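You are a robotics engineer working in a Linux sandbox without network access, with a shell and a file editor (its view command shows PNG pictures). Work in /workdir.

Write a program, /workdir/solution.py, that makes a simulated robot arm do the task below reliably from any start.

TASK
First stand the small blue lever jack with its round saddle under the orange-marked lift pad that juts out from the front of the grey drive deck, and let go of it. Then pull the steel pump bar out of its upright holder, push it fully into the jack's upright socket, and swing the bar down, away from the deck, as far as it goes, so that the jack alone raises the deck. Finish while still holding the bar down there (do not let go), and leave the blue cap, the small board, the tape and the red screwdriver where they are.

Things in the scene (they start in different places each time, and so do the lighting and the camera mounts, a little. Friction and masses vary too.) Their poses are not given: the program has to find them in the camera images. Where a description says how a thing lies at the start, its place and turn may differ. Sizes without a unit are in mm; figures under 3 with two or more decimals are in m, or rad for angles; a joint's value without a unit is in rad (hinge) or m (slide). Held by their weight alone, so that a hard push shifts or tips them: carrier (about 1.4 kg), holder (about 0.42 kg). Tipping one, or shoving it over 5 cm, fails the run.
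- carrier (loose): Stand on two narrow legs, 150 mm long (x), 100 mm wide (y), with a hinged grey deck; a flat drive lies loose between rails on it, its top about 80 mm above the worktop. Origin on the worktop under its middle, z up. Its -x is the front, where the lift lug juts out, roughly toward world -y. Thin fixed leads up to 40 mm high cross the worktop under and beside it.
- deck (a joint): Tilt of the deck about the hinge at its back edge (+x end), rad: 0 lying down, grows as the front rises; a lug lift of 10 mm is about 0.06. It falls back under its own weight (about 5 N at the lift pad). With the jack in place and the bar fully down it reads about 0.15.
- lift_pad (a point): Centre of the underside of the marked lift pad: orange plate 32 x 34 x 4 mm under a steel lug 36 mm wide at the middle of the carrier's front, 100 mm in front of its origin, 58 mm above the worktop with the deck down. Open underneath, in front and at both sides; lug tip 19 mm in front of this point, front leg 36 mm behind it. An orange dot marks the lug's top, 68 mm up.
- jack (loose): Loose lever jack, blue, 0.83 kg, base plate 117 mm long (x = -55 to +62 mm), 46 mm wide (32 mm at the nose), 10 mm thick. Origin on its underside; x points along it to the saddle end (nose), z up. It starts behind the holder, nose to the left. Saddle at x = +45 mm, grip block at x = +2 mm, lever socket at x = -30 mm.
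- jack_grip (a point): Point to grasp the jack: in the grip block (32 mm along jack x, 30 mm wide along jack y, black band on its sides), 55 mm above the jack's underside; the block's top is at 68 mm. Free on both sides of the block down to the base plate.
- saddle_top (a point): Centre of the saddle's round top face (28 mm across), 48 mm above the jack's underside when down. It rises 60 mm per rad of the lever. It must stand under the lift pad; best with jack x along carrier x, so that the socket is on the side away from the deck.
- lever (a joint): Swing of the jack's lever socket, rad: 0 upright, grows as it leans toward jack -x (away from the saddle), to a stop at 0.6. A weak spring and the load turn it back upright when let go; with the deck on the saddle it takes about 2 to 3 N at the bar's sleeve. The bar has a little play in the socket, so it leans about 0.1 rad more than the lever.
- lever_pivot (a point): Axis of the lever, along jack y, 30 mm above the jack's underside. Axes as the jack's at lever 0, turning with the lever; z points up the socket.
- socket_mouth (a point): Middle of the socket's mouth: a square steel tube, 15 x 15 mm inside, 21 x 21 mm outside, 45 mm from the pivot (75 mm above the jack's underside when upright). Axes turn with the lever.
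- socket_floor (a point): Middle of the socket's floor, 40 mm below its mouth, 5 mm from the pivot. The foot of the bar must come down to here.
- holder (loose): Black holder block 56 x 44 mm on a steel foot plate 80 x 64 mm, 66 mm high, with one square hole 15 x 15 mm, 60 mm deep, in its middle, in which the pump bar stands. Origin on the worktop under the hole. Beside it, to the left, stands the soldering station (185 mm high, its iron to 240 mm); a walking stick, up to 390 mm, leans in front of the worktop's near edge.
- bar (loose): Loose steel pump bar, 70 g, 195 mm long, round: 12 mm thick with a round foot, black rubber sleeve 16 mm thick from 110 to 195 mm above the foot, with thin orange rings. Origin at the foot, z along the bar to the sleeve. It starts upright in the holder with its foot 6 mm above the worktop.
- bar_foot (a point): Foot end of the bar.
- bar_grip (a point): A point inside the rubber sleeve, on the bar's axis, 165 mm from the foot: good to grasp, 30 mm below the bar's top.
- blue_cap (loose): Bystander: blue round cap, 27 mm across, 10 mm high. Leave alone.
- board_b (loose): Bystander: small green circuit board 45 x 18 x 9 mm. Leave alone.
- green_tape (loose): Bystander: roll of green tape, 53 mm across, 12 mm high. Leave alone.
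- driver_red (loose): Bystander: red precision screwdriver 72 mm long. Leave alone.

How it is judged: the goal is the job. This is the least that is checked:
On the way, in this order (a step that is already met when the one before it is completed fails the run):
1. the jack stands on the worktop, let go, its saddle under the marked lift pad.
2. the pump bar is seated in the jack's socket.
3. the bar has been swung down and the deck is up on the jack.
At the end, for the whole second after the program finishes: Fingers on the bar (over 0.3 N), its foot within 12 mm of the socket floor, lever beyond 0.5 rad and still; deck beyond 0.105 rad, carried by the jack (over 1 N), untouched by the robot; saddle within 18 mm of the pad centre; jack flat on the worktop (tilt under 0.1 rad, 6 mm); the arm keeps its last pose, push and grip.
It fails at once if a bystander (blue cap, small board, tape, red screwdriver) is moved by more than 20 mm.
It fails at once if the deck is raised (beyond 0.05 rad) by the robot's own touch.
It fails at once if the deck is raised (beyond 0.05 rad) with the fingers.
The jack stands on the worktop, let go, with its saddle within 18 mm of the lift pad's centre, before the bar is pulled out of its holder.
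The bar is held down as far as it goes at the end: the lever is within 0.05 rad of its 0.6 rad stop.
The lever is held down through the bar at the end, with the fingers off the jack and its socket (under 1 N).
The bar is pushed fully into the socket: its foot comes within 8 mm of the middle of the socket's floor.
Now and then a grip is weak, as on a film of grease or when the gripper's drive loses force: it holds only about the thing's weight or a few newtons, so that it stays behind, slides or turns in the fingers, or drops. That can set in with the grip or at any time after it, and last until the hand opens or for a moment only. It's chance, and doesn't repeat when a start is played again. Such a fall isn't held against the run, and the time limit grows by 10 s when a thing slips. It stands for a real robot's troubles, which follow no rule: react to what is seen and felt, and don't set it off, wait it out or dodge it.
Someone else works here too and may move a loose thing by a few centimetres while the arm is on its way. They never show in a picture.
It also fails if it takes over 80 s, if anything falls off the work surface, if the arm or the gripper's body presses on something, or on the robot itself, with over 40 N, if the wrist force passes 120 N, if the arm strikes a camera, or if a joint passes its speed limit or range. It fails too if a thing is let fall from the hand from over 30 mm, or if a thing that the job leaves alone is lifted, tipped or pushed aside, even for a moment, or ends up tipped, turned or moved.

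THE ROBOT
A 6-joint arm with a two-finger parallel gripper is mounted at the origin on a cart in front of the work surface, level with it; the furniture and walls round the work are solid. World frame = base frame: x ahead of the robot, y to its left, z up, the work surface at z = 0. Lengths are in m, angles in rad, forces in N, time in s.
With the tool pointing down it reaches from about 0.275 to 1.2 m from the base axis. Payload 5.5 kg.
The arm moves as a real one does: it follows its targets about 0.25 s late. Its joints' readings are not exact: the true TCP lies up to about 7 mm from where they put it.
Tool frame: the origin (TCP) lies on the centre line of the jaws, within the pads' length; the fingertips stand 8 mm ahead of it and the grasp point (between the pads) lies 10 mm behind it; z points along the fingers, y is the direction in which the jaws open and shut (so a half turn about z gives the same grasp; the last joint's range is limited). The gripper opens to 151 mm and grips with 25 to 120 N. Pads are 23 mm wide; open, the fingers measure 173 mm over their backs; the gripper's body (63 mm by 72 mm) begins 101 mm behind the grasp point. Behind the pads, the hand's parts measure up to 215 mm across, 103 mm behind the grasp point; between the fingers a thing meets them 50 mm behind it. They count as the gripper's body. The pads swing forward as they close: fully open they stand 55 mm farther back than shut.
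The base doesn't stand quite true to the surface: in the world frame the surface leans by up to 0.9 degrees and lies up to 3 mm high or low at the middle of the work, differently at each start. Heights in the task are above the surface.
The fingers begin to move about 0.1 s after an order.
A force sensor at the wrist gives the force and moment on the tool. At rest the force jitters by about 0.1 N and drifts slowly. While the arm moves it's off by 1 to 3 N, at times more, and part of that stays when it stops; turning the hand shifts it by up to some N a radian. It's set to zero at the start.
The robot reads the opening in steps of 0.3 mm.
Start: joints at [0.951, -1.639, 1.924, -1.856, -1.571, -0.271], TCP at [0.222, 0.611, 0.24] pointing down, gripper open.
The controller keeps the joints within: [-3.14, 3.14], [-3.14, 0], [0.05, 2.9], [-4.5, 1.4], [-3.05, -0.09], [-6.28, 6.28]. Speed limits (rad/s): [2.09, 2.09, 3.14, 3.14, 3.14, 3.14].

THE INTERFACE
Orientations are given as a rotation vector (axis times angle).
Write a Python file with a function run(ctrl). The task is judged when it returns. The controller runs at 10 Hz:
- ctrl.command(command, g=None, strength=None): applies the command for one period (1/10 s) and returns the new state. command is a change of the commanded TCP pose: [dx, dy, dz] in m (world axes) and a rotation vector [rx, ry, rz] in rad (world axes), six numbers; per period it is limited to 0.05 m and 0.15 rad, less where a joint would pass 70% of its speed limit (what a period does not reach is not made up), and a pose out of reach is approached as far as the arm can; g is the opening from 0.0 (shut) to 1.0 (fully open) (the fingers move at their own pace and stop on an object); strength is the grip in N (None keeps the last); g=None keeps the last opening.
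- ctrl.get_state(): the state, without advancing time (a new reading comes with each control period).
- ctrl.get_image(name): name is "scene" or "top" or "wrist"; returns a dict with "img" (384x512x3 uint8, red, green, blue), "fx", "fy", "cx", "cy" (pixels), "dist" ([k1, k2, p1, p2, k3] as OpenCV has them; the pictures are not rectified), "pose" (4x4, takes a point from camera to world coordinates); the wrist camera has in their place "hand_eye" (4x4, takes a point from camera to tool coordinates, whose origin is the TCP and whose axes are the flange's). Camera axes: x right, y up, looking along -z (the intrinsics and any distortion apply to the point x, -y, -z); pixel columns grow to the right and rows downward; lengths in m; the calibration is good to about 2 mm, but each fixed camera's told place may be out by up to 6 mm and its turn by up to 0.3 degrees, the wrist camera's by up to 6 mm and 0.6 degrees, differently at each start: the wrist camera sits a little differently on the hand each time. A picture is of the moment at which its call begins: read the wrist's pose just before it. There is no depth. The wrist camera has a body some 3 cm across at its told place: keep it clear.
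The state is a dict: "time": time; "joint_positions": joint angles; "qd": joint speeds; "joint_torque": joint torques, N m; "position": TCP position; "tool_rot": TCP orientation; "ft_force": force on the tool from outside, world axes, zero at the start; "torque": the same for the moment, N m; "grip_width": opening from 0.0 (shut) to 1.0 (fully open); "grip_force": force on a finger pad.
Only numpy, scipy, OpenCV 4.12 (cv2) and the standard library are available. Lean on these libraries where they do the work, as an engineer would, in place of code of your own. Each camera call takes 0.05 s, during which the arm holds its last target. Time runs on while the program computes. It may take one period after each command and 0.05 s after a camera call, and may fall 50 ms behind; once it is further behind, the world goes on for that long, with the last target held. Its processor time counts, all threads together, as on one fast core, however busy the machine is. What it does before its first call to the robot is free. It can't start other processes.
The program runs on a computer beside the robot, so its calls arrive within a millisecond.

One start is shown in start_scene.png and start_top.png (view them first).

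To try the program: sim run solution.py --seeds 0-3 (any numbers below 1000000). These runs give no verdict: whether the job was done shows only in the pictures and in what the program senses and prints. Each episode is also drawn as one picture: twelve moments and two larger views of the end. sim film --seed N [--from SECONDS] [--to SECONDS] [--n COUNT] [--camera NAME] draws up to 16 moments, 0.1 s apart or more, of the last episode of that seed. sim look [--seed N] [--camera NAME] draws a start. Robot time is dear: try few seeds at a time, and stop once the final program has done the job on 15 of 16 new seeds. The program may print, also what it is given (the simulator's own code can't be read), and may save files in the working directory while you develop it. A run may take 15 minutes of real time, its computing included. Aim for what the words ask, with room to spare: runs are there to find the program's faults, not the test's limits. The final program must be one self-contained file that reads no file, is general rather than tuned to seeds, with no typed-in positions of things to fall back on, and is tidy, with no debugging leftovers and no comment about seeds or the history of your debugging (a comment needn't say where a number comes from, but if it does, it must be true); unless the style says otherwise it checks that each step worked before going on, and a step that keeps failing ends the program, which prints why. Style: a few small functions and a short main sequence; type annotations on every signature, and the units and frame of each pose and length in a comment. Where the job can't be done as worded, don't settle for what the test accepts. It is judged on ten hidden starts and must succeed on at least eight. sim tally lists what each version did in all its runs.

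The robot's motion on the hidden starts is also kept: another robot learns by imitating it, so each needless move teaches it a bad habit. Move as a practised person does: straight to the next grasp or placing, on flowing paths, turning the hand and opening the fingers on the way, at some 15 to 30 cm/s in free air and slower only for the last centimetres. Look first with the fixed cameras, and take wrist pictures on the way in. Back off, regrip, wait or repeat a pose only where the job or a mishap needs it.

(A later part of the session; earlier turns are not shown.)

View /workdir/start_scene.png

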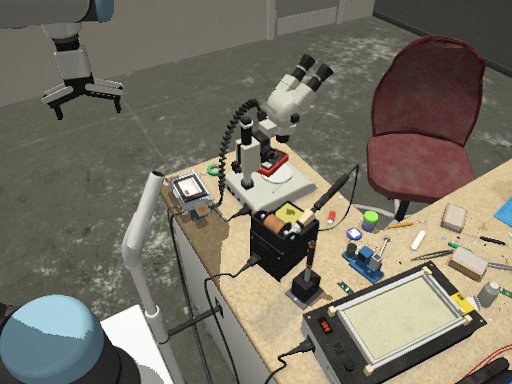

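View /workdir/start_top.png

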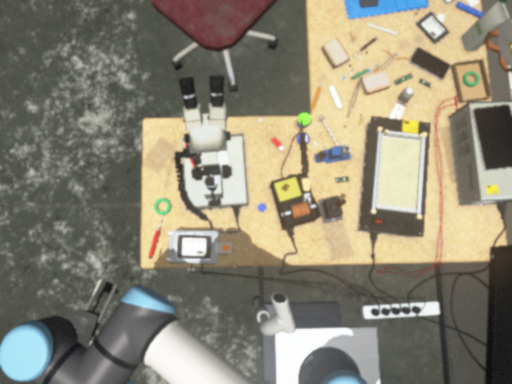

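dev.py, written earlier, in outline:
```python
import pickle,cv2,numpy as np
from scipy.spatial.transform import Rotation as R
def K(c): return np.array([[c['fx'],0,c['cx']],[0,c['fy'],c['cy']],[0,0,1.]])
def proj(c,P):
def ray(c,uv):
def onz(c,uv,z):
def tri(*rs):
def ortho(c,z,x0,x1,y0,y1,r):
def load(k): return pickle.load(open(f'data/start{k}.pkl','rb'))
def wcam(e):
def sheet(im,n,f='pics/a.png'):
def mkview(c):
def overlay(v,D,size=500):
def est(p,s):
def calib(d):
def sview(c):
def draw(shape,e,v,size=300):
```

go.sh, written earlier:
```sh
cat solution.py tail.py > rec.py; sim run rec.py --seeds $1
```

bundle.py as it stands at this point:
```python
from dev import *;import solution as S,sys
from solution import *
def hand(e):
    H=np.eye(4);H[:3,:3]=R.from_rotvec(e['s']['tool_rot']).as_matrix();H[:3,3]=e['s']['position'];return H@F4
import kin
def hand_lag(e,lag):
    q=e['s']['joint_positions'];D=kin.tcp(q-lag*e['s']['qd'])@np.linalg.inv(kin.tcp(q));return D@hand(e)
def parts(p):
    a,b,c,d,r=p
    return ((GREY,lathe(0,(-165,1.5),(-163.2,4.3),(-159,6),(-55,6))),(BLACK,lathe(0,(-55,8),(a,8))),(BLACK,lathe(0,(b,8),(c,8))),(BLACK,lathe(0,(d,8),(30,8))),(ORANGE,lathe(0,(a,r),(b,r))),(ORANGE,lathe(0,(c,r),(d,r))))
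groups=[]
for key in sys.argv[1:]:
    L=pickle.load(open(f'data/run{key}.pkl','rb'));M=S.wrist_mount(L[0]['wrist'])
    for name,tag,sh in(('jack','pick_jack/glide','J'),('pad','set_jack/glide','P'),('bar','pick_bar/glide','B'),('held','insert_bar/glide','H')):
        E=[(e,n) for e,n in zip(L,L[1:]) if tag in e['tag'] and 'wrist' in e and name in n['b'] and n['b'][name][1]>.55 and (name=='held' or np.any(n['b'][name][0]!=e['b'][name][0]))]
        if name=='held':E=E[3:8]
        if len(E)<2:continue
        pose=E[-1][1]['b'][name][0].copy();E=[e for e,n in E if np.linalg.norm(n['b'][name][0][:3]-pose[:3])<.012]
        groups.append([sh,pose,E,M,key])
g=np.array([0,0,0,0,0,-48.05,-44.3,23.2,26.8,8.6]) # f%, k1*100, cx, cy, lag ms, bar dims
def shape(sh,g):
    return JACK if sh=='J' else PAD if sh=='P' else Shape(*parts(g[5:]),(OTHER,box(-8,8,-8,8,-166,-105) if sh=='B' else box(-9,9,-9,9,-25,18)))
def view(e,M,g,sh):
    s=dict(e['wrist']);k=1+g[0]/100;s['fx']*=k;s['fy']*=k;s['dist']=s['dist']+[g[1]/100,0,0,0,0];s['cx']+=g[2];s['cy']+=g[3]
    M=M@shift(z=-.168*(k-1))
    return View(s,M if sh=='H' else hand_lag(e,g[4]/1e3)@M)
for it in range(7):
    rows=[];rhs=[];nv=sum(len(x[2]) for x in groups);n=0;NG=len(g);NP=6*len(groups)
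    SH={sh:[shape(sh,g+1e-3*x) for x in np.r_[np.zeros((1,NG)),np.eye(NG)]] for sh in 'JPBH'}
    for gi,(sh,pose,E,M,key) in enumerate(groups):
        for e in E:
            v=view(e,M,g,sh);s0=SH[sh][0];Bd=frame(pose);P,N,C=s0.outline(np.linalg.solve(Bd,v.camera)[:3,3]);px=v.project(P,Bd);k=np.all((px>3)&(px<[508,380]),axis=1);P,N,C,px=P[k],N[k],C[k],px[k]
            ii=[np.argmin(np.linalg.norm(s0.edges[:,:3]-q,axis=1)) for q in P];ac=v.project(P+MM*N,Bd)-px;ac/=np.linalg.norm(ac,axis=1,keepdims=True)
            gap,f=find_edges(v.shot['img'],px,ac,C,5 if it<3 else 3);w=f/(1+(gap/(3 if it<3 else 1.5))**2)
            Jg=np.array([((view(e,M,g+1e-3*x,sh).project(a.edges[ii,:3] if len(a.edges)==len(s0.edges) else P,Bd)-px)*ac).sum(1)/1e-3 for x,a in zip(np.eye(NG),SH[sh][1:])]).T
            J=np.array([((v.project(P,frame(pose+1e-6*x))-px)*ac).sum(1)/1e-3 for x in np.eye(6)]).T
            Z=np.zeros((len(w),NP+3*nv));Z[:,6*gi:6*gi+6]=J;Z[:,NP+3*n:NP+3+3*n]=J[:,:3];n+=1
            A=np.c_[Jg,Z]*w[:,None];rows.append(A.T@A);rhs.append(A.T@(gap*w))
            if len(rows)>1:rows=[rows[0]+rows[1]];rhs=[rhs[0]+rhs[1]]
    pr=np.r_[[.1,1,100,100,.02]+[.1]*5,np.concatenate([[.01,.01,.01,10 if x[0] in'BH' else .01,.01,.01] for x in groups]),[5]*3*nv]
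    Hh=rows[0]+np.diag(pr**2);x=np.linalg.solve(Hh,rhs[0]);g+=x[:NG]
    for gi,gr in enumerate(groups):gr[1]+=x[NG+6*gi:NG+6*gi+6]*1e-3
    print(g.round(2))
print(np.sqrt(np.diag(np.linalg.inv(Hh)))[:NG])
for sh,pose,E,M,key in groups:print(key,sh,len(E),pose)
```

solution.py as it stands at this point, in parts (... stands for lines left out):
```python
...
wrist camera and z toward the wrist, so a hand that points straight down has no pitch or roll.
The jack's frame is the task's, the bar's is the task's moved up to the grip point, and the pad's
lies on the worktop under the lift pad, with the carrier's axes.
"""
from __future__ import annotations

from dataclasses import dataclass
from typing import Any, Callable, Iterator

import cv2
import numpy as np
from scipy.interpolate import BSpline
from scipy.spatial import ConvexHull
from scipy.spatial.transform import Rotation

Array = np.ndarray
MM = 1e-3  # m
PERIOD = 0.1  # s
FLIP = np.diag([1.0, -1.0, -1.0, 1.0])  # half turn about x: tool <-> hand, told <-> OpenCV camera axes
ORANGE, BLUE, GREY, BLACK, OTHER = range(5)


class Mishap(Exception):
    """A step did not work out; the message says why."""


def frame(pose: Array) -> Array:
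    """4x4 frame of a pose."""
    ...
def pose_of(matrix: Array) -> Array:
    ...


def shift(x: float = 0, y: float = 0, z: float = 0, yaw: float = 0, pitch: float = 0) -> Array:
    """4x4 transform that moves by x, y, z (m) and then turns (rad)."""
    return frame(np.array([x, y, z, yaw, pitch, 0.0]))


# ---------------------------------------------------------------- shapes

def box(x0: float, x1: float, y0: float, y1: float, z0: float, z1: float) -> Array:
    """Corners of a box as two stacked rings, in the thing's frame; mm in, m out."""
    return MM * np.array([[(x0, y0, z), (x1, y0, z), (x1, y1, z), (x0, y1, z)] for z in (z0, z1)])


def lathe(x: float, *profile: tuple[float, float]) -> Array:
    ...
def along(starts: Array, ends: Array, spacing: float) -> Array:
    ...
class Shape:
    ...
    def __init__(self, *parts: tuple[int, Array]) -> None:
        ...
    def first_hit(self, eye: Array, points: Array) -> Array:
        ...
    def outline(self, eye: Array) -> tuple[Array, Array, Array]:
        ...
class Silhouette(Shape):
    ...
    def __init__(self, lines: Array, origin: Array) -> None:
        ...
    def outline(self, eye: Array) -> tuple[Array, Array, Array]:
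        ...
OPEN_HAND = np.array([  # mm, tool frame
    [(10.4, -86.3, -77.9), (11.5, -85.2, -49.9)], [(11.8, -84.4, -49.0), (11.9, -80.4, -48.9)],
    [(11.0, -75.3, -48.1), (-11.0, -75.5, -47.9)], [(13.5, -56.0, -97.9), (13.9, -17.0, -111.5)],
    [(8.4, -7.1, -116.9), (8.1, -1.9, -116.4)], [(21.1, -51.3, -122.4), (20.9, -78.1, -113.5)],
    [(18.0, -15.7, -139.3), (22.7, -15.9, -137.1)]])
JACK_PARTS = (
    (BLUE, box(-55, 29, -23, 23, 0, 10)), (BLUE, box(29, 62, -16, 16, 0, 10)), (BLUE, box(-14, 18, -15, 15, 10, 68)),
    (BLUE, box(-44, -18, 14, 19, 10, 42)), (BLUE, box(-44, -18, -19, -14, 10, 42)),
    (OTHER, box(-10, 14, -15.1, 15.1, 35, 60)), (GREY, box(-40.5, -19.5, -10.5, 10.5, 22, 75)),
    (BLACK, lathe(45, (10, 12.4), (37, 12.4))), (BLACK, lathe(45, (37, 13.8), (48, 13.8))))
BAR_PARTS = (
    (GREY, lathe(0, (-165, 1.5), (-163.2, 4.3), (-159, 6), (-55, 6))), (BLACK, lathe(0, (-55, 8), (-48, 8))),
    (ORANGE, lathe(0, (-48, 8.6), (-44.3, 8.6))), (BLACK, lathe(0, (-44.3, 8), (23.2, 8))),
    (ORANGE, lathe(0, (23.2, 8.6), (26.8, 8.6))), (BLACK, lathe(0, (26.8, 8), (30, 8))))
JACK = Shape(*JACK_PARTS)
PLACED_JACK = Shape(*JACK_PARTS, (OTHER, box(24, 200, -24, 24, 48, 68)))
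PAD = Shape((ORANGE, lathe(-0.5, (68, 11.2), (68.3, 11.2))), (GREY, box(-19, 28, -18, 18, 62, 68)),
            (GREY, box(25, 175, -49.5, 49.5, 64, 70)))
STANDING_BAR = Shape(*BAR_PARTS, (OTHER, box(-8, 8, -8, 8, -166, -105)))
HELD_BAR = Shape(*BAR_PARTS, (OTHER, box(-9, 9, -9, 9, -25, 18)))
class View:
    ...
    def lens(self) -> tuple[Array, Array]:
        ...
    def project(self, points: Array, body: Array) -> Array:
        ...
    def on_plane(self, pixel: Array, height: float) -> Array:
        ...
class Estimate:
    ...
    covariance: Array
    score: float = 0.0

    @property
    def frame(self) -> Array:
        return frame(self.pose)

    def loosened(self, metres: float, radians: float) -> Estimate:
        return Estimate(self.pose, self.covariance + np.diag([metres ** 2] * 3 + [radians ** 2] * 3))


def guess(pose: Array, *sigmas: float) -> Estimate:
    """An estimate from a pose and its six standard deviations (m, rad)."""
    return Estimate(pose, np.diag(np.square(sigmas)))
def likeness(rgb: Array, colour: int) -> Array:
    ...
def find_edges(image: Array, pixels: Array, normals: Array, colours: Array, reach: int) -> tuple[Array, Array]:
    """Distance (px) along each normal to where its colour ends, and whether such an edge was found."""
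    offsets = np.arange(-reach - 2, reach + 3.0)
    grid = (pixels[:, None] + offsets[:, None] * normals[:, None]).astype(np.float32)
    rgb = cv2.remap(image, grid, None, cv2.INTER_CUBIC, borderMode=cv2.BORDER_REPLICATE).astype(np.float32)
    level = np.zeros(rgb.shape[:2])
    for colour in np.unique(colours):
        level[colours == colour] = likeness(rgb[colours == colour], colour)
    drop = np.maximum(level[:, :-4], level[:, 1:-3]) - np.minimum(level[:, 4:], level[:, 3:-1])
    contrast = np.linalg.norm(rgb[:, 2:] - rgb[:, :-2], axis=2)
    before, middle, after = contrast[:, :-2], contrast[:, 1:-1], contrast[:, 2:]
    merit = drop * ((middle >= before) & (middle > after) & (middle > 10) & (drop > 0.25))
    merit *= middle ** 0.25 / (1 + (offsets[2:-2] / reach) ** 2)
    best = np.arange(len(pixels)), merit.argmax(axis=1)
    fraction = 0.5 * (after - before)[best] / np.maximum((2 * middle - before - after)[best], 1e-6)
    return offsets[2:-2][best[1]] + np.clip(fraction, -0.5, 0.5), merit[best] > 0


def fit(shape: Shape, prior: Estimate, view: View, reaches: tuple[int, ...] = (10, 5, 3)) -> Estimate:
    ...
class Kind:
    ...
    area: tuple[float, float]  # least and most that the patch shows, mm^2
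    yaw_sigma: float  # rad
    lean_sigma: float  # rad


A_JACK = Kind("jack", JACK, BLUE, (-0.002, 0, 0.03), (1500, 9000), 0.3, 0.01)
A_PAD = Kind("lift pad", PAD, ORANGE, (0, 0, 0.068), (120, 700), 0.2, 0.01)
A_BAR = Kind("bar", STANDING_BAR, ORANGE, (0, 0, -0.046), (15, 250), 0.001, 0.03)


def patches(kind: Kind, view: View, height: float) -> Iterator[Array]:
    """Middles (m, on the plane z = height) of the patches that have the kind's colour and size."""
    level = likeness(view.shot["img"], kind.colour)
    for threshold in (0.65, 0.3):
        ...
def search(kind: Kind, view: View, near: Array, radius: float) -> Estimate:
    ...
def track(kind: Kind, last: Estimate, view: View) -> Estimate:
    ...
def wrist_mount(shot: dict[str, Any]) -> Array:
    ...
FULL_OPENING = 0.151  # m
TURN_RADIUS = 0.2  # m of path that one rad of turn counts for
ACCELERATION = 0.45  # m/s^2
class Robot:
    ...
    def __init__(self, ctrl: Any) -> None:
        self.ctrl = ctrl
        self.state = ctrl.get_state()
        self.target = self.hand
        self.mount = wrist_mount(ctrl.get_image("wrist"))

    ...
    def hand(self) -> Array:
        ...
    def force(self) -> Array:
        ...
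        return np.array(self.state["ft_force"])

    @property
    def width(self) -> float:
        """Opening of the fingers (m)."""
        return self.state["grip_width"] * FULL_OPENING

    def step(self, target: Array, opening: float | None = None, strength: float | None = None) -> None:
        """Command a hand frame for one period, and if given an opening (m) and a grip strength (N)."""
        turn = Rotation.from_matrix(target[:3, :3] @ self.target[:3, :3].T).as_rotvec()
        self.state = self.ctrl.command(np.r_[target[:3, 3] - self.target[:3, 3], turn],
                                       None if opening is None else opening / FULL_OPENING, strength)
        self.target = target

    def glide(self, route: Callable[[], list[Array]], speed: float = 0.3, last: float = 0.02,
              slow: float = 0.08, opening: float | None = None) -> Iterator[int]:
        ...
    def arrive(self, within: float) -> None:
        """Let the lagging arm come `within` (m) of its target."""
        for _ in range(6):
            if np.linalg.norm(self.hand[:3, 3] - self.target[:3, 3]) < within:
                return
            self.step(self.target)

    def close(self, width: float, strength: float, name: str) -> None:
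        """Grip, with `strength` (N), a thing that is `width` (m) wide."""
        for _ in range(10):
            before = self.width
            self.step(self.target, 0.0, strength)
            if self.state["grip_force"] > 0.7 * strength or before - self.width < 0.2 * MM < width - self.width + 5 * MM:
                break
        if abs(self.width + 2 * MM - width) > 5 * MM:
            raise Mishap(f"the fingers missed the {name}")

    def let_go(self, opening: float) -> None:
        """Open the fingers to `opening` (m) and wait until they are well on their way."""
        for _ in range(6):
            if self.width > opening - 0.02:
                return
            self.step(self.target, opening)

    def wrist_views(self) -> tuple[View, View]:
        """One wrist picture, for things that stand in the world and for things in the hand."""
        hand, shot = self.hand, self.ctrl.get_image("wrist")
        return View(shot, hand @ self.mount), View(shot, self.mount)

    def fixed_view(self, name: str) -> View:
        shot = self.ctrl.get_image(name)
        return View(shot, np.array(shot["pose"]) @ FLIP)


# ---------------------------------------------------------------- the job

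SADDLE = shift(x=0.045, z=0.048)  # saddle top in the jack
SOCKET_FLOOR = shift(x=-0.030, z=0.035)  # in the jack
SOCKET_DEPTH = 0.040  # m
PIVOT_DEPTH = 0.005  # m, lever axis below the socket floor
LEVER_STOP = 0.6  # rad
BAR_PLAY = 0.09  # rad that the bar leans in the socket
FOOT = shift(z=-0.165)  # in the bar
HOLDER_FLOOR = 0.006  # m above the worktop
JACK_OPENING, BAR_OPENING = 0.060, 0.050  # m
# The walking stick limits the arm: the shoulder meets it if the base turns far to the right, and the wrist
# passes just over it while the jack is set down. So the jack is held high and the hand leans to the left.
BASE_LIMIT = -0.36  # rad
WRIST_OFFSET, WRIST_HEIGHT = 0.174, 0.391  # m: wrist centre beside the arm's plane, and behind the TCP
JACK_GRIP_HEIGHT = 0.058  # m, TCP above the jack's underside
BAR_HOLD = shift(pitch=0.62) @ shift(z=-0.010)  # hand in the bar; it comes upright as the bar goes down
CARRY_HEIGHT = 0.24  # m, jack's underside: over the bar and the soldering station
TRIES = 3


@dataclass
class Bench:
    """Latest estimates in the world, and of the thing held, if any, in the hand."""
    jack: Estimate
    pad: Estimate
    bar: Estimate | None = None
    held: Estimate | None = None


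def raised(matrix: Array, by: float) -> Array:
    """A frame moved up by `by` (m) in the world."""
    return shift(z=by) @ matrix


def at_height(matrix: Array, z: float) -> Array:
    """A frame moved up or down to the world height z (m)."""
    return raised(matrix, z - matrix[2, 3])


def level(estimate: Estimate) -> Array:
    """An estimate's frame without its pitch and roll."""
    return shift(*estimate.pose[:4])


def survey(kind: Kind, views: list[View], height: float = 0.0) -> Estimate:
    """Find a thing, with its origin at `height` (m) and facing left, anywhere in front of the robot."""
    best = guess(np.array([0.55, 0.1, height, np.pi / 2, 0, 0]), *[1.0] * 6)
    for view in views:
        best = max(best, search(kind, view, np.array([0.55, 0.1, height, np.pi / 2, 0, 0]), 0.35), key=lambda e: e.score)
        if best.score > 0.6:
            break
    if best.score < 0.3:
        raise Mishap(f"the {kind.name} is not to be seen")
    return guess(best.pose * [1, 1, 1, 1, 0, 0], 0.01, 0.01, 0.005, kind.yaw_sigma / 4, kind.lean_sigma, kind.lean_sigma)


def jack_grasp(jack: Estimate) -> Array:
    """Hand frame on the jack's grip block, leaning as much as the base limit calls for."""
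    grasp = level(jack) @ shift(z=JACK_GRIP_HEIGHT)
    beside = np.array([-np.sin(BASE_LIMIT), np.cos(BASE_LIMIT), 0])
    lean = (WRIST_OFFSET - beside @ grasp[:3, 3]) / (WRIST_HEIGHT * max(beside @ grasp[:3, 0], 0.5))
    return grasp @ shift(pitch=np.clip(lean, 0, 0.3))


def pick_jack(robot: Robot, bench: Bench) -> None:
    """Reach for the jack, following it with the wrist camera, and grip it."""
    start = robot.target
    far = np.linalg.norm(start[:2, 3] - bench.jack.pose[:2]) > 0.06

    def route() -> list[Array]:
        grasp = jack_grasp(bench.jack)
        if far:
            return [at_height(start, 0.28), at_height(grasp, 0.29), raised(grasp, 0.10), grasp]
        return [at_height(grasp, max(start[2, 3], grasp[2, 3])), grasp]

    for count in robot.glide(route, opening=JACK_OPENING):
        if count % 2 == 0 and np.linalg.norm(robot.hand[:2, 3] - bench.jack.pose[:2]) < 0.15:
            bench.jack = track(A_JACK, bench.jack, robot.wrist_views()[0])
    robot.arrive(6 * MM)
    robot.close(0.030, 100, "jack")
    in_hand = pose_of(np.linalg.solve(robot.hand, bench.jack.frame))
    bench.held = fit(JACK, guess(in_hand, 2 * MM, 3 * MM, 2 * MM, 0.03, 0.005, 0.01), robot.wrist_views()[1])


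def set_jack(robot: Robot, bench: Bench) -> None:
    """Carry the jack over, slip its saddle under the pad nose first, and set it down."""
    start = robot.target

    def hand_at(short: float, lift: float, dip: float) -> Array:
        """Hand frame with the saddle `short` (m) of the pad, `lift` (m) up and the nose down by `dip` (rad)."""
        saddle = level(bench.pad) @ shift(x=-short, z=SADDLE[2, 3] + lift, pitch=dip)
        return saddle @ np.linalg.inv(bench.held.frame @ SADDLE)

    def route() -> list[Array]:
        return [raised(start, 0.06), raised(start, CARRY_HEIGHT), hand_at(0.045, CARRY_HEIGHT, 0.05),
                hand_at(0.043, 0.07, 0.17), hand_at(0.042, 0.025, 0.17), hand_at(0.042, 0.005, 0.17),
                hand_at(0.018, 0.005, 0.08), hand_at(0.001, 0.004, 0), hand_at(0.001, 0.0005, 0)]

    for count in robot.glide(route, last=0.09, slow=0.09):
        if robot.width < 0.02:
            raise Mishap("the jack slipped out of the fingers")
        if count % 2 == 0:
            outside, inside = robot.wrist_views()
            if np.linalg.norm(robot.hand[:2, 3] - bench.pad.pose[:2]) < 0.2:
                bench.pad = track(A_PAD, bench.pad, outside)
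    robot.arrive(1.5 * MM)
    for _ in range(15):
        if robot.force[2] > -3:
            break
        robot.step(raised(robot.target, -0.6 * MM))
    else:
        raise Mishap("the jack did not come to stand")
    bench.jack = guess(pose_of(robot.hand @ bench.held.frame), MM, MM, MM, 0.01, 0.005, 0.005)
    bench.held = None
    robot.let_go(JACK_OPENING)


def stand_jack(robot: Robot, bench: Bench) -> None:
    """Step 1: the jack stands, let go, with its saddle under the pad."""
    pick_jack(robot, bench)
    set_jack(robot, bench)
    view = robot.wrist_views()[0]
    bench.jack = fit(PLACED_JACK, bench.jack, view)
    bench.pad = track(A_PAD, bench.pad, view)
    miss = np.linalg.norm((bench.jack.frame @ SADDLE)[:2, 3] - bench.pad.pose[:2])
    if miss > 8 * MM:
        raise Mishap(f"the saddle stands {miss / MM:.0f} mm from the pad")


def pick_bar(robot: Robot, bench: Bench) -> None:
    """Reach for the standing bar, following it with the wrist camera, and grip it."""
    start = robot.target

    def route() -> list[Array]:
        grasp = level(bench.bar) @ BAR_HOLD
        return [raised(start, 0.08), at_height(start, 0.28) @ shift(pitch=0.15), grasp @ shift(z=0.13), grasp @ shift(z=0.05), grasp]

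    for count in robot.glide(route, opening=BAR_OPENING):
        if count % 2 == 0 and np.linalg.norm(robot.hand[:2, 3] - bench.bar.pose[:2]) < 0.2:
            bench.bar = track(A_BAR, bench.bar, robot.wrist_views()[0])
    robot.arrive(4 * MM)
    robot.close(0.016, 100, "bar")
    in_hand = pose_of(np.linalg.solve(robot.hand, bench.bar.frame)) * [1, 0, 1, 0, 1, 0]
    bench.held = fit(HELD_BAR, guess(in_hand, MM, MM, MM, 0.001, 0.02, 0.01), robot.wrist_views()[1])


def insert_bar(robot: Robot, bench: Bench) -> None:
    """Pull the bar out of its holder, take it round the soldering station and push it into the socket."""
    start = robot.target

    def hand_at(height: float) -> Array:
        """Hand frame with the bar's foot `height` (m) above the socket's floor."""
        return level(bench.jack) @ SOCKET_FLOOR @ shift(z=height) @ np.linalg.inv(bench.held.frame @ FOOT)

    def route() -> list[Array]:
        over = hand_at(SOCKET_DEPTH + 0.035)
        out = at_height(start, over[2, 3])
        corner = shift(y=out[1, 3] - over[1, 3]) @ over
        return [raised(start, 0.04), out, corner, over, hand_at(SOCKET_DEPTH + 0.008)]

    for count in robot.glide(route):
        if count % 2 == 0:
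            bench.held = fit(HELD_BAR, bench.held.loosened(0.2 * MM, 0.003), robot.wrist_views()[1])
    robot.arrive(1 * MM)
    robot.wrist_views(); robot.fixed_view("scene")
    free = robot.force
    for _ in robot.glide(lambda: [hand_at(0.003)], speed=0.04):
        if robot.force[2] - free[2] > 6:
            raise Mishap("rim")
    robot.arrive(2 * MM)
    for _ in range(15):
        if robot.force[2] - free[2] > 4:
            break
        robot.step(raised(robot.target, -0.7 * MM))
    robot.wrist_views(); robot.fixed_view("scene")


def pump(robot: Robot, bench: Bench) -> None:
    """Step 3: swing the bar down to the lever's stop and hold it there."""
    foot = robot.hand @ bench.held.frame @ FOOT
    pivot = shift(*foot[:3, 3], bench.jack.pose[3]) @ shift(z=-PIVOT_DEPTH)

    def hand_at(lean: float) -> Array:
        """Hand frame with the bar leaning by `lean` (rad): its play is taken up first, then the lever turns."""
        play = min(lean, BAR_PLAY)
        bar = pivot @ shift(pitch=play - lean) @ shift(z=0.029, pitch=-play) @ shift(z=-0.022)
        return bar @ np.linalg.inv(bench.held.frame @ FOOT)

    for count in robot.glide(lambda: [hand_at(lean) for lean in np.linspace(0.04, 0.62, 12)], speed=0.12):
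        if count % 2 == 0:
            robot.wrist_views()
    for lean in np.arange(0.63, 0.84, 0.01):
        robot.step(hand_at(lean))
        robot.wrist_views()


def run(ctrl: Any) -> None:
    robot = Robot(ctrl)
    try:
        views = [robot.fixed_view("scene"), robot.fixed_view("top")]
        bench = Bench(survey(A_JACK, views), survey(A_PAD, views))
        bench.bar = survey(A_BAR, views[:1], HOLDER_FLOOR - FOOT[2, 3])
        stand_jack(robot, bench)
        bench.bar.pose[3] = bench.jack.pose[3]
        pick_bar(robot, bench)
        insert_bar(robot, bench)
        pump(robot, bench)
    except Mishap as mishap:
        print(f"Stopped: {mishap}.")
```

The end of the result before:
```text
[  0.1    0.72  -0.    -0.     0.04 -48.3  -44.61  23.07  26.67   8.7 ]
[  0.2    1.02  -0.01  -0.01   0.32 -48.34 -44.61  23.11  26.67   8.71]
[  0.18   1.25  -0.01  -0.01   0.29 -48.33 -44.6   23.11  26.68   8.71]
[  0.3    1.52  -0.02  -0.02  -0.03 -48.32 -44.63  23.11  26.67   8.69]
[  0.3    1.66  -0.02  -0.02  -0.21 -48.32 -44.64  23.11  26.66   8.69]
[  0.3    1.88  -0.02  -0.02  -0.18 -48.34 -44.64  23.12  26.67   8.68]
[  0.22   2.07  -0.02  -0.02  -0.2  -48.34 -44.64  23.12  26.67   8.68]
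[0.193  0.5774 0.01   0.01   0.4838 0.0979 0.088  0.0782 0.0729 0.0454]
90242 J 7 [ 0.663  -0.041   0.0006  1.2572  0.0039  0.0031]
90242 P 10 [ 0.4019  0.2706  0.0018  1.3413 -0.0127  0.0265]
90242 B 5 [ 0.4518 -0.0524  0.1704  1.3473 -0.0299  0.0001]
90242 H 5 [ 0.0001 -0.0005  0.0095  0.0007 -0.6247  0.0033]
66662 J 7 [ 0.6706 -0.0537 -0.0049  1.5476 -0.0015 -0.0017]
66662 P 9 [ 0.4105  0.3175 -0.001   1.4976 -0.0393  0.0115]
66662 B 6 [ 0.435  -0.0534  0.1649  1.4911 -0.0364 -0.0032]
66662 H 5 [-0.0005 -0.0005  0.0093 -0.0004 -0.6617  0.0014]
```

```bash
cd /workdir; python3 - <<'E'
s=open('bundle.py').read()
s=s.replace("a,b,c,d,r=p","a,b,c,d,r,q,u=p[:7]").replace("(-159,6),(-55,6)","(-159,u),(-55,u)").replace("(-55,8),(a,8)","(-55,q),(a,q)").replace("(b,8),(c,8)","(b,q),(c,q)").replace("(d,8),(30,8)","(d,q),(30,q)")
s=s.replace("26.8,8.6])","26.8,8.6,8.01,6.01,0,0])").replace("[.1]*5,","[.1]*9,").replace("[5]*3*nv","[12]*3*nv")
s=s.replace("            J=np.array(","""            smp=lambda o:cv2.remap(v.shot['img'],(px+ac*(gap+o)[:,None]).astype('f4')[None],None,1)[0].mean(1)
            lo,li=smp(2),smp(-2);pol=(lo-li)/(lo+li+1);Jg[:,-2]=1;Jg[:,-1]=pol;gap=gap-g[-2]-g[-1]*pol
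            J=np.array(""")
s=s.replace("        groups.append(","        if name=='bar':pose[4:]=0;pose[1:3]+=.003\n        groups.append(")
s=s.replace("[.01,.01,.01,10 if x[0] in'BH' else .01,.01,.01]","[.01,.01,.01,10 if x[0] in'BH' else .01,100 if x[0]=='B' else .01,.01]")
open('bundle.py','w').write(s)
E
python3 bundle.py 90242 66662
```

```text
[  0.99   0.12  -0.01  -0.    -2.08 -47.78 -44.57  23.21  26.44   8.71   7.89   6.19  -0.21  -0.31]
[  1.29   0.24  -0.03  -0.01  -2.31 -47.65 -44.48  23.36  26.49   8.76   7.91   6.2   -0.22  -0.33]
[  1.29   0.34  -0.04  -0.01  -2.51 -47.7  -44.47  23.35  26.49   8.76   7.92   6.22  -0.24  -0.31]
[  1.31   0.42  -0.05  -0.01  -2.87 -47.72 -44.47  23.35  26.5    8.75   7.91   6.16  -0.18  -0.26]
[  1.31   0.5   -0.06  -0.01  -3.05 -47.72 -44.49  23.34  26.5    8.75   7.91   6.15  -0.19  -0.24]
[  1.3    0.68  -0.06  -0.01  -3.11 -47.72 -44.49  23.34  26.5    8.75   7.91   6.15  -0.18  -0.25]
[  1.26   0.59  -0.07  -0.02  -3.2  -47.72 -44.49  23.33  26.5    8.75   7.9    6.15  -0.19  -0.24]
[0.1503 0.5425 0.01   0.01   0.3459 0.1156 0.0935 0.0792 0.0722 0.0475 0.0406 0.0338 0.0276 0.0527]
90242 J 7 [ 0.663  -0.0409  0.0018  1.2575  0.0032  0.0046]
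90242 P 10 [ 0.4017  0.2702  0.0034  1.3423 -0.0054  0.0292]
90242 B 5 [ 0.4526 -0.0472  0.174   1.3473 -0.     -0.0027]
90242 H 5 [ 0.0017 -0.0003  0.0124  0.0007 -0.6103  0.0024]
66662 J 7 [ 0.6706 -0.0537 -0.0034  1.5473 -0.0007 -0.0012]
66662 P 9 [ 0.4094  0.3178  0.001   1.4935 -0.0403  0.0273]
66662 B 6 [ 0.4351 -0.0469  0.1697  1.4911 -0.     -0.0053]
66662 H 5 [ 0.0007 -0.0003  0.0117 -0.0004 -0.6502  0.001 ]
```

```bash
cd /workdir; sed 's/np.r_\[\[.1,1,100,100,.02\]/np.r_[[100,100,100,100,100]/; s/Jg\[:,-1\]=pol/Jg[:,-1]=0/' bundle.py > bundle2.py; python3 bundle2.py 90242 66662 | tail -10
python3 - <<'E'
s=open('solution.py').read()
s=s.replace("    return offsets[2:-2][best[1]] + np.clip(fraction, -0.5, 0.5), merit[best] > 0","    return offsets[2:-2][best[1]] + np.clip(fraction, -0.5, 0.5) + EDGE_BIAS, merit[best] > 0")
s=s.replace("ORANGE, BLUE, GREY, BLACK, OTHER = range(5)\n","ORANGE, BLUE, GREY, BLACK, OTHER = range(5)\nEDGE_BIAS = 0.25  # px by which edges show inside their true place\n")
s=s.replace("(15, 250), 0.001, 0.03)","(15, 250), 0.001, 0.006)")
a=s.index("    def close(");b=s.index("    def wrist_views")
s=s[:a]+'''    def feel_down(self, depth: float, speed: float, force: float) -> bool:
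        """Go down by up to `depth` (m) at `speed` (m/s); stop, and say so, if the upward force passes `force` (N)."""
        bottom = self.target[2, 3] - depth
        while self.force[2] < force:
            if self.target[2, 3] <= bottom + 1e-6:
                return False
            self.step(at_height(self.target, max(bottom, self.target[2, 3] - speed * PERIOD)))
        self.step(at_height(self.target, max(self.target[2, 3], self.hand[2, 3])))
        return True

    def close(self, width: float, strength: float, name: str) -> None:
        """Grip, with `strength` (N), a thing that is `width` (m) wide."""
        self.strength = strength
        for _ in range(6):
            self.step(self.target, 0.0, strength)
            if self.firm:
                break
        if not width - 8 * MM < self.width < width + 3 * MM:
            raise Mishap(f"the fingers missed the {name}")

    def let_go(self, opening: float) -> None:
        """Open the fingers to `opening` (m) and wait until they are nearly there."""
        for _ in range(6):
            if self.width > opening - 0.015:
                return
            self.step(self.target, opening)

'''+s[b:]
s=s.replace('''        self.target = self.hand
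''','''        self.target = self.hand
        self.strength = 0.0  # N, last ordered
''').replace('''    def step(self''','''    @property
    def firm(self) -> bool:
        """Whether the fingers press about as hard as they were told to."""
        return self.state["grip_force"] > 0.7 * self.strength

    def step(self''')
s=s[:s.index("# ---------------------------------------------------------------- the job")]
h='''def raised(matrix: Array, by: float) -> Array:
    """A frame moved up by `by` (m) in the world."""
    return shift(z=by) @ matrix


def at_height(matrix: Array, z: float) -> Array:
    """A frame moved up or down to the world height z (m)."""
    return raised(matrix, z - matrix[2, 3])


def apart(first: Array, second: Array) -> float:
    """Horizontal distance (m) between two frames."""
    return float(np.linalg.norm(first[:2, 3] - second[:2, 3]))


'''
s=s.replace("# ---------------------------------------------------------------- shapes",h+"# ---------------------------------------------------------------- shapes")
s=s.replace('''    def loosened(self, metres: float, radians: float) -> Estimate:
''','''    @property
    def level(self) -> Array:
        """The frame without its pitch and roll."""
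        return shift(*self.pose[:4])

    def loosened(self, metres: float, radians: float) -> Estimate:
''')
s+='''# ---------------------------------------------------------------- the job

SADDLE = shift(x=0.045, z=0.048)  # saddle top in the jack
SOCKET_FLOOR = shift(x=-0.030, z=0.035)  # in the jack
SOCKET_DEPTH = 0.040  # m
FOOT = shift(z=-0.165)  # in the bar
HOLDER_FLOOR, HOLDER_DEPTH = 0.006, 0.060  # m above the worktop, m
BAR_PLAY = 0.10  # rad that the bar leans in the socket before the lever turns
STOP_LEAN = (0.68, 0.82)  # rad, the bar's lean between which the lever's stop is felt
JACK_OPENING, BAR_OPENING = 0.060, 0.050  # m
JACK_STRENGTH, BAR_STRENGTH = 100.0, 80.0  # N
CARRY_HEIGHT = 0.24  # m, jack's underside: over the bar and the soldering station
# The walking stick limits the arm: the wrist passes just over it while the jack is set down, and the
# shoulder meets it if the base turns far to the right. So the jack is held high and the hand leans left.
JACK_GRIP_HEIGHT = 0.058  # m, TCP above the jack's underside
BASE_LIMIT = -0.36  # rad
WRIST_OFFSET, WRIST_HEIGHT = 0.174, 0.391  # m, wrist centre beside the arm's plane and behind the TCP
TRIES = 4


class Dropped(Mishap):
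    """A thing has left the fingers."""


@dataclass
class Bench:
    """Latest estimates of the things in the world, and of the one that is held in the hand frame."""
    jack: Estimate
    pad: Estimate
    bar: Estimate
    held: Estimate | None = None
    seated: bool = False  # the bar is in the socket


def survey(kind: Kind, views: list[View], height: float = 0.0, yaws: tuple[float, ...] = (np.pi / 2,)) -> Estimate:
    """Find a thing anywhere on the worktop ahead, with its origin at `height` (m) and about one of `yaws` (rad)."""
    best = guess(np.zeros(6), *[1.0] * 6)
    for view, yaw in product(views, yaws):
        if best.score < 0.6:
            found = search(kind, view, np.array([0.55, 0.1, height, yaw, 0, 0]), 0.35)
            best = max(best, found, key=lambda estimate: estimate.score)
    if best.score < 0.3:
        raise Mishap(f"the {kind.name} is not to be seen standing on the worktop")
    return guess(np.r_[best.pose[:4], 0, 0], 0.01, 0.01, 0.005, kind.yaw_sigma / 4, kind.lean_sigma, kind.lean_sigma)


def least_lean(hand: Array) -> float:
    """Least pitch (rad) that keeps the base within its limit, for a hand at this upright frame."""
    beside = np.array([-np.sin(BASE_LIMIT), np.cos(BASE_LIMIT), 0])
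    return (WRIST_OFFSET - beside @ hand[:3, 3]) / (WRIST_HEIGHT * max(beside @ hand[:3, 0], 0.5))


def slid(before: Estimate, after: Estimate) -> bool:
    """Whether a held thing is seen to have moved in the fingers."""
    change = after.pose - before.pose
    return after.score > 0.4 and (np.linalg.norm(change[:3]) > 2.5 * MM or abs(change[4]) > 0.03)


def pick_jack(robot: Robot, bench: Bench) -> None:
    """Reach for the jack, following it with the wrist camera, and grip it."""
    start = robot.target
    far = apart(start, bench.jack.frame) > 0.06

    def route() -> list[Array]:
        grasp = bench.jack.level @ shift(z=JACK_GRIP_HEIGHT)
        grasp = grasp @ shift(pitch=np.clip(least_lean(grasp), 0, 0.3))
        if far:
            return [at_height(start, 0.28), at_height(grasp, 0.29), raised(grasp, 0.10), grasp]
        if apart(start, bench.jack.frame) > 0.01:
            return [at_height(start, max(start[2, 3], 0.11)), raised(grasp, 0.05), grasp]
        return [grasp]

    for count in robot.glide(route, opening=JACK_OPENING):
        if count % 2 == 0 and apart(robot.hand, bench.jack.frame) < 0.15:
            bench.jack = track(A_JACK, bench.jack, robot.wrist_views()[0])
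    robot.arrive(6 * MM)
    robot.close(0.030, JACK_STRENGTH, "jack")
    in_hand = pose_of(np.linalg.solve(robot.hand, bench.jack.frame))
    bench.held = fit(JACK, guess(in_hand, 2 * MM, 3 * MM, 2 * MM, 0.03, 0.005, 0.01), robot.wrist_views()[1])


def set_jack(robot: Robot, bench: Bench) -> None:
    """Carry the gripped jack over, slip its saddle under the pad nose first, and set it down."""
    start = robot.target
    near = apart(bench.jack.frame @ SADDLE, bench.pad.frame) < 0.05

    def hand_at(short: float, lift: float, dip: float) -> Array:
        """Hand frame with the saddle `short` (m) of the pad, `lift` (m) up and the nose down by `dip` (rad)."""
        saddle = bench.pad.level @ shift(x=-short, z=SADDLE[2, 3] + lift, pitch=dip)
        return saddle @ np.linalg.inv(bench.held.frame @ SADDLE)

    def route() -> list[Array]:
        end = [hand_at(0.001, 0.004, 0), hand_at(0.001, 0.001, 0)]
        if near:
            return [raised(start, 0.004)] + end
        return [raised(start, 0.06), raised(start, CARRY_HEIGHT), hand_at(0.045, CARRY_HEIGHT, 0.05),
                hand_at(0.043, 0.07, 0.17), hand_at(0.042, 0.025, 0.17), hand_at(0.042, 0.006, 0.17),
                hand_at(0.018, 0.006, 0.08)] + end

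    for count in robot.glide(route, last=0.09, slow=0.09):
        if robot.width < 0.02:
            raise Dropped("the jack slipped out of the fingers")
        lift = robot.hand[2, 3] - start[2, 3]
        weak = not robot.firm
        if count % 2 == 0:
            outside, inside = robot.wrist_views()
            seen = fit(JACK, bench.held.loosened(4 * MM, 0.02), inside)
            if slid(bench.held, seen):
                bench.held, weak = seen, True
            if apart(robot.hand, bench.pad.frame) < 0.2:
                bench.pad = track(A_PAD, bench.pad, outside)
        if weak and lift < 0.12 and apart(robot.hand, start) < 0.01:
            for _ in robot.glide(lambda: [start]):
                if robot.force[2] > 8:
                    break
            robot.step(at_height(robot.target, max(robot.target[2, 3], robot.hand[2, 3])))
            raise Mishap("the grip on the jack was weak")
    robot.arrive(2 * MM)
    if not robot.feel_down(0.012, 0.008, -4.0):
        raise Mishap("the jack did not come to stand")
    bench.jack = guess(pose_of(robot.hand @ bench.held.frame), MM, MM, MM, 0.01, 0.005, 0.005)


def stand_jack(robot: Robot, bench: Bench) -> None:
    """Step 1: the jack stands, let go, with its saddle under the pad."""
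    try:
        pick_jack(robot, bench)
        set_jack(robot, bench)
    except Dropped:
        robot.let_go(JACK_OPENING)
        if robot.hand[2, 3] > 0.12 or apart(robot.hand, bench.jack.frame) > 0.02:
            for _ in robot.glide(lambda: [at_height(robot.target, 0.28)]):
                pass
            views = [robot.wrist_views()[0], robot.fixed_view("scene"), robot.fixed_view("top")]
            bench.jack = survey(A_JACK, views, bench.pad.pose[2], (1.57, 0.9, 2.2, 0.2, 2.9))
        raise
    finally:
        robot.let_go(JACK_OPENING)
    view = robot.wrist_views()[0]
    bench.jack = fit(PLACED_JACK, bench.jack, view)
    bench.pad = track(A_PAD, bench.pad, view)
    miss = apart(bench.jack.frame @ SADDLE, bench.pad.frame)
    if miss > 8 * MM:
        raise Mishap(f"the saddle stands {miss / MM:.0f} mm from the pad")


def bar_at(floor: Array, lean: float) -> Array:
    """Frame of the seated bar leaning by `lean` (rad): it takes up its play first, then turns the lever.

    `floor` is the upright socket's floor; the lever's axis lies 5 mm below it and the foot stays 1.5 mm off it.
    """
    play = min(lean, BAR_PLAY)
    foot = floor @ shift(z=-0.005, pitch=play - lean) @ shift(z=0.029, pitch=-play) @ shift(z=-0.0225)
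    return foot @ np.linalg.inv(FOOT)


def pick_bar(robot: Robot, bench: Bench) -> None:
    """Reach for the standing bar and grip it, with the hand leaning so that the whole swing stays in reach."""
    start = robot.target
    down = bar_at(bench.jack.level @ SOCKET_FLOOR, STOP_LEAN[1])
    lean = max(0.6, STOP_LEAN[1] + least_lean(shift(*down[:3, 3], bench.jack.pose[3])) - 0.03)
    hold = shift(pitch=lean) @ shift(z=-0.010)  # hand in the bar
    bench.bar.pose[3] = bench.jack.pose[3]

    def route() -> list[Array]:
        grasp = bench.bar.level @ hold
        if start[2, 3] < 0.1:
            return [raised(start, 0.08), at_height(start, 0.28) @ shift(pitch=0.15),
                    grasp @ shift(z=0.13), grasp @ shift(z=0.05), grasp]
        if abs(np.linalg.solve(grasp, start)[1, 3]) > 0.012:
            return [start @ shift(z=0.08), grasp @ shift(z=0.08), grasp]
        return [grasp]

    for count in robot.glide(route, opening=BAR_OPENING):
        if count % 2 == 0 and apart(robot.hand, bench.bar.frame) < 0.17:
            bench.bar = track(A_BAR, bench.bar, robot.wrist_views()[0])
    robot.arrive(4 * MM)
    robot.close(0.016, BAR_STRENGTH, "bar")
    in_hand = pose_of(np.linalg.solve(robot.hand, bench.bar.frame)) * [1, 0, 1, 0, 1, 0]
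    bench.held = fit(HELD_BAR, guess(in_hand, 0.5 * MM, MM, 0.5 * MM, 0.001, 0.02, 0.01), robot.wrist_views()[1])


def watch_bar(robot: Robot, bench: Bench, view: View) -> bool:
    """Update the held bar from a wrist picture (hand frame) and tell whether its grip is sound."""
    if robot.width < 0.006:
        raise Dropped("the bar slipped out of the fingers")
    seen = fit(HELD_BAR, bench.held.loosened(0.1 * MM, 0.002), view)
    if seen.score < 0.6 * bench.held.score + 0.15:
        moved = fit(HELD_BAR, bench.held.loosened(5 * MM, 0.05), view, (30, 15, 6, 3))
        if moved.score > seen.score + 0.05 and slid(bench.held, moved):
            bench.held = moved
            return False
    else:
        bench.held = seen
    return robot.firm


def insert_bar(robot: Robot, bench: Bench) -> None:
    """Pull the gripped bar out, take it round the soldering station and push it down into the socket."""
    start = robot.target

    def hand_at(height: float) -> Array:
        """Hand frame with the bar upright and its foot `height` (m) above the socket's floor."""
        return bench.jack.level @ SOCKET_FLOOR @ shift(z=height) @ np.linalg.inv(bench.held.frame @ FOOT)

    def route() -> list[Array]:
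        over = hand_at(SOCKET_DEPTH + 0.035)
        corner = shift(y=start[1, 3] - over[1, 3]) @ over
        return [raised(start, 0.06), at_height(start, over[2, 3]), corner, over, hand_at(SOCKET_DEPTH + 0.018),
                hand_at(SOCKET_DEPTH + 0.005)]

    free = []
    for count in robot.glide(route, slow=0.06):
        free.append(robot.force[2])
        if (count % 2 == 0 or not robot.firm) and not watch_bar(robot, bench, robot.wrist_views()[1]):
            if apart(robot.hand, start) < 2 * MM and robot.target[2, 3] - start[2, 3] < HOLDER_DEPTH:
                foot = robot.target @ bench.held.frame @ FOOT
                robot.feel_down(foot[2, 3] - (bench.bar.frame @ FOOT)[2, 3], 0.08, 5.0)
                raise Mishap("the grip on the bar was weak")
    contact = np.median(free[-6:]) + 5.0  # N
    for _ in range(TRIES):
        robot.arrive(4 * MM)
        if not robot.feel_down(0.012, 0.03, contact + 3) and not robot.feel_down(SOCKET_DEPTH - 0.010, 0.06, contact + 3):
            if not robot.feel_down(0.012, 0.012, contact) and robot.firm:
                raise Mishap("the bar found no floor in the socket")
        if robot.hand[2, 3] < hand_at(0.008)[2, 3] or not robot.firm:
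            bench.seated = True
            return
        for _ in robot.glide(lambda: [hand_at(SOCKET_DEPTH + 0.005)]):
            outside, inside = robot.wrist_views()
            watch_bar(robot, bench, inside)
            bench.jack = fit(PLACED_JACK, bench.jack.loosened(MM, 0.002), outside)
    raise Mishap("the bar keeps landing on the socket's rim")


def seat_bar(robot: Robot, bench: Bench) -> None:
    """Step 2: the bar is taken from its holder and seated in the socket, still gripped."""
    robot.let_go(BAR_OPENING)
    pick_bar(robot, bench)
    insert_bar(robot, bench)


def swing(robot: Robot, bench: Bench) -> None:
    """Swing the gripped, seated bar down until the lever's stop is felt."""
    foot = robot.hand @ bench.held.frame @ FOOT
    floor = shift(*foot[:3, 3], bench.jack.pose[3])
    grip, hand_in_bar = bench.held, np.linalg.inv(bench.held.frame)

    def check_grip() -> None:
        if not watch_bar(robot, bench, robot.wrist_views()[1]) or slid(grip, bench.held):
            raise Mishap("the bar slips in the fingers")

    def arc(first: float, last: float) -> list[Array]:
        return [bar_at(floor, lean) @ hand_in_bar for lean in np.linspace(first, last, 13)[1:]]

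    try:
        for count in robot.glide(lambda: arc(0, STOP_LEAN[0] - 0.04), speed=0.15, last=0.0):
            if count % 3 == 0 or not robot.firm:
                check_grip()
        leans, moments = [], []
        for lean in np.arange(STOP_LEAN[0] - 0.03, STOP_LEAN[1] + 0.02, 0.01):
            robot.step(bar_at(floor, lean) @ hand_in_bar)
            leans.append(-pose_of(robot.hand @ grip.frame)[4])
            moments.append(np.dot(robot.state["torque"], floor[:3, 1]))
            if leans[-1] > STOP_LEAN[0] and len(leans) > 5:
                trend = np.polyval(np.polyfit(leans[-6:-2], moments[-6:-2], 1), leans[-1])
                if trend - moments[-1] > 0.12:
                    break
            if robot.state["joint_positions"][0] < BASE_LIMIT:
                raise Mishap("the arm came to its limit before the lever did")
        else:
            raise Mishap("the lever's stop was not felt")
        robot.step(bar_at(floor, leans[-1]) @ hand_in_bar)
        check_grip()
    except Mishap:
        lean = -pose_of(robot.target @ grip.frame)[4]
        for _ in robot.glide(lambda: arc(lean, 0), speed=0.15):
            pass
        robot.arrive(2 * MM)
        robot.let_go(BAR_OPENING)
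        bench.bar, bench.held = guess(pose_of(bar_at(floor, 0)), 0.008, 0.008, MM, 0.001, 0.05, 0.05), None
        raise


def raise_deck(robot: Robot, bench: Bench) -> None:
    """Step 3: the bar is held down against the lever's stop."""
    if bench.held is None:
        pick_bar(robot, bench)
    swing(robot, bench)


def attempt(step: Callable[[Robot, Bench], None], robot: Robot, bench: Bench) -> None:
    """Do a step, again if it goes wrong; the last try's mishap is passed on."""
    for _ in range(TRIES - 1):
        try:
            return step(robot, bench)
        except Mishap as mishap:
            print(f"Trying again: {mishap}.")
    return step(robot, bench)


def run(ctrl: Any) -> None:
    robot = Robot(ctrl)
    try:
        views = [robot.fixed_view("scene"), robot.fixed_view("top")]
        bench = Bench(survey(A_JACK, views), survey(A_PAD, views), survey(A_BAR, views[:1], HOLDER_FLOOR - FOOT[2, 3]))
        for step in (stand_jack, seat_bar, raise_deck):
            attempt(step, robot, bench)
        print("Done: the bar is held down at the lever's stop.")
    except Mishap as mishap:
        print(f"Stopped: {mishap}.")
'''
s=s.replace("from typing","from itertools import product\nfrom typing")
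open('solution.py','w').write(s)
E
cat > summ.py <<'E'
from dev import *;import solution as S,sys,re
def hand(e):
    H=np.eye(4);H[:3,:3]=R.from_rotvec(e['s']['tool_rot']).as_matrix();H[:3,3]=e['s']['position'];return H@F4
for key in re.findall(r'log (\d+)',open('out.txt').read()):
    L=pickle.load(open(f'data/run{key}.pkl','rb'));o=key+f" q1min {min(e['s']['joint_positions'][0] for e in L):.3f}"
    for k in('jack','pad','bar'):
        tag={'jack':'pick_jack','pad':'set_jack','bar':'pick_bar'}[k];E=[e['b'][k] for e in L if tag in e['tag'] and k in e['b']]
        if E:o+=f" {k} mv{np.linalg.norm(E[-1][0][:2]-L[1]['b'][k][0][:2])*1e3:.0f} z{E[-1][0][2]*1e3:.1f} s{E[-1][1]:.2f}"
    E=[e for e in L if 'set_jack' in e['tag']]
    if E:o+=f" | setF {max(e['s']['ft_force'][2] for e in E[5:]+E[-1:]):.0f} z{(hand(E[-1])@S.frame(E[-1]['b']['held'][0]))[2,3]*1e3:.1f}"
    E=[e for e in L if 'insert_bar' in e['tag']]
    if E:
        e=E[-1];f=np.linalg.inv(S.shift(*e['b']['jack'][0][:4])@S.SOCKET_FLOOR)@hand(e)@S.frame(e['b']['held'][0])@S.FOOT
        fd=[x for x in E if 'feel' in x['tag']] or E
        o+=f" | miss {S.apart(S.frame(e['b']['jack'][0])@S.SADDLE,S.frame(e['b']['pad'][0]))*1e3:.1f} floor {f[2,3]*1e3:.1f} F{max(x['s']['ft_force'][2] for x in fd):.0f} lat{max(np.linalg.norm(x['s']['ft_force'][:2]) for x in fd):.1f} held {e['b']['held'][0][4]:.3f} s{e['b']['held'][1]:.2f}"
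    E=[e for e in L if 'swing' in e['tag'] and 'held' in e['b']]
    if E:e=E[-1];o+=f" | lean {-S.pose_of(hand(e)@S.frame(e['b']['held'][0]))[4]:.3f} F{e['s']['ft_force'].round(1)}"
    print(o)
E
sh go.sh 0-3 | tee out.txt; python3 summ.py
```

```text
[  0.03   0.01  -0.07  -0.04  -0.01 -47.83 -44.5   23.14  26.45   8.76   7.78   6.19  -0.21   0.  ]
[ 0.01    0.01    0.01    0.01    0.01    0.1096  0.0913  0.0718  0.0683  0.0462  0.0366  0.0333  0.0255 10.    ]
90242 J 7 [ 0.6631 -0.0403  0.0035  1.2572  0.0025  0.0059]
90242 P 10 [ 0.4024  0.2705  0.0047  1.3451 -0.0061  0.0195]
90242 B 5 [ 0.4529 -0.0458  0.1751  1.3473 -0.     -0.0029]
90242 H 5 [ 0.0016 -0.0003  0.0124  0.0007 -0.6167  0.0025]
66662 J 7 [ 0.6706 -0.053  -0.0017  1.5472 -0.0029 -0.0011]
66662 P 9 [ 0.4079  0.3174  0.0033  1.4935 -0.0232  0.0477]
66662 B 6 [ 0.4352 -0.0454  0.1707  1.4911 -0.     -0.0053]
66662 H 5 [ 0.0007 -0.0003  0.012  -0.0004 -0.6551  0.0004]
seed 0: ran (22.0 s, 0.1 s of it while the program computed)
  peaks (forces smoothed over 0.04 s; joint_speed as a share of its limit): {'wrist_N': 24.1, 'joint_speed': 0.28}
  printed:
    Done: the bar is held down at the lever's stop.
    log 90242
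seed 1: ran (22.2 s, 0.2 s of it while the program computed)
  peaks (forces smoothed over 0.04 s; joint_speed as a share of its limit): {'wrist_N': 27.82, 'joint_speed': 0.27}
  printed:
    Done: the bar is held down at the lever's stop.
    log 07315
seed 2: ran (23.67 s, 0.17 s of it while the program computed)
  peaks (forces smoothed over 0.04 s; joint_speed as a share of its limit): {'wrist_N': 22.43, 'joint_speed': 0.3}; upsets: ['jack was moved 19 mm at 3.8 s']
  printed:
    Done: the bar is held down at the lever's stop.
    log 72092
seed 3: ran (22.84 s, 0.19 s of it while the program computed)
  peaks (forces smoothed over 0.04 s; joint_speed as a share of its limit): {'wrist_N': 31.14, 'joint_speed': 0.3}; upsets: ['jack was moved 25 mm at 2.9 s']
  printed:
    Done: the bar is held down at the lever's stop.
    log 69681
seed 0 drawn, picture: /workdir/pics/film_40_0.png
seed 1 drawn, picture: /workdir/pics/film_40_1.png
seed 2 drawn, picture: /workdir/pics/film_40_2.png
seed 3 drawn, picture: /workdir/pics/film_40_3.png
4 run
90242 q1min -0.326 jack mv1 z3.8 s0.81 pad mv9 z3.3 s0.88 bar mv4 z174.7 s0.77 | setF 17 z5.1 | miss 0.9 floor 3.1 F25 lat2.7 held -0.737 s0.73 | lean 0.700 F[-1.3 -3.8  2.2]
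07315 q1min -0.280 jack mv3 z2.3 s0.52 pad mv2 z1.8 s0.71 bar mv0 z171.3 s0.00 | setF 26 z4.4 | miss 1.4 floor 3.0 F24 lat1.8 held -0.761 s0.80 | lean 0.709 F[-2.3 -4.5  5.9]
72092 q1min -0.340 jack mv29 z0.6 s0.74 pad mv9 z0.6 s0.77 bar mv8 z170.4 s0.81 | setF -3 z1.7 | miss 1.4 floor 3.1 F24 lat2.5 held -0.664 s0.80 | lean 0.792 F[-1.7 -2.7  4.5]
69681 q1min -0.301 jack mv21 z1.7 s0.55 pad mv5 z-3.0 s0.74 bar mv5 z169.0 s0.68 | setF 1 z-1.7 | miss 1.8 floor 2.1 F32 lat3.0 held -0.655 s0.82 | lean 0.760 F[-1.6 -3.2  3. ]
```

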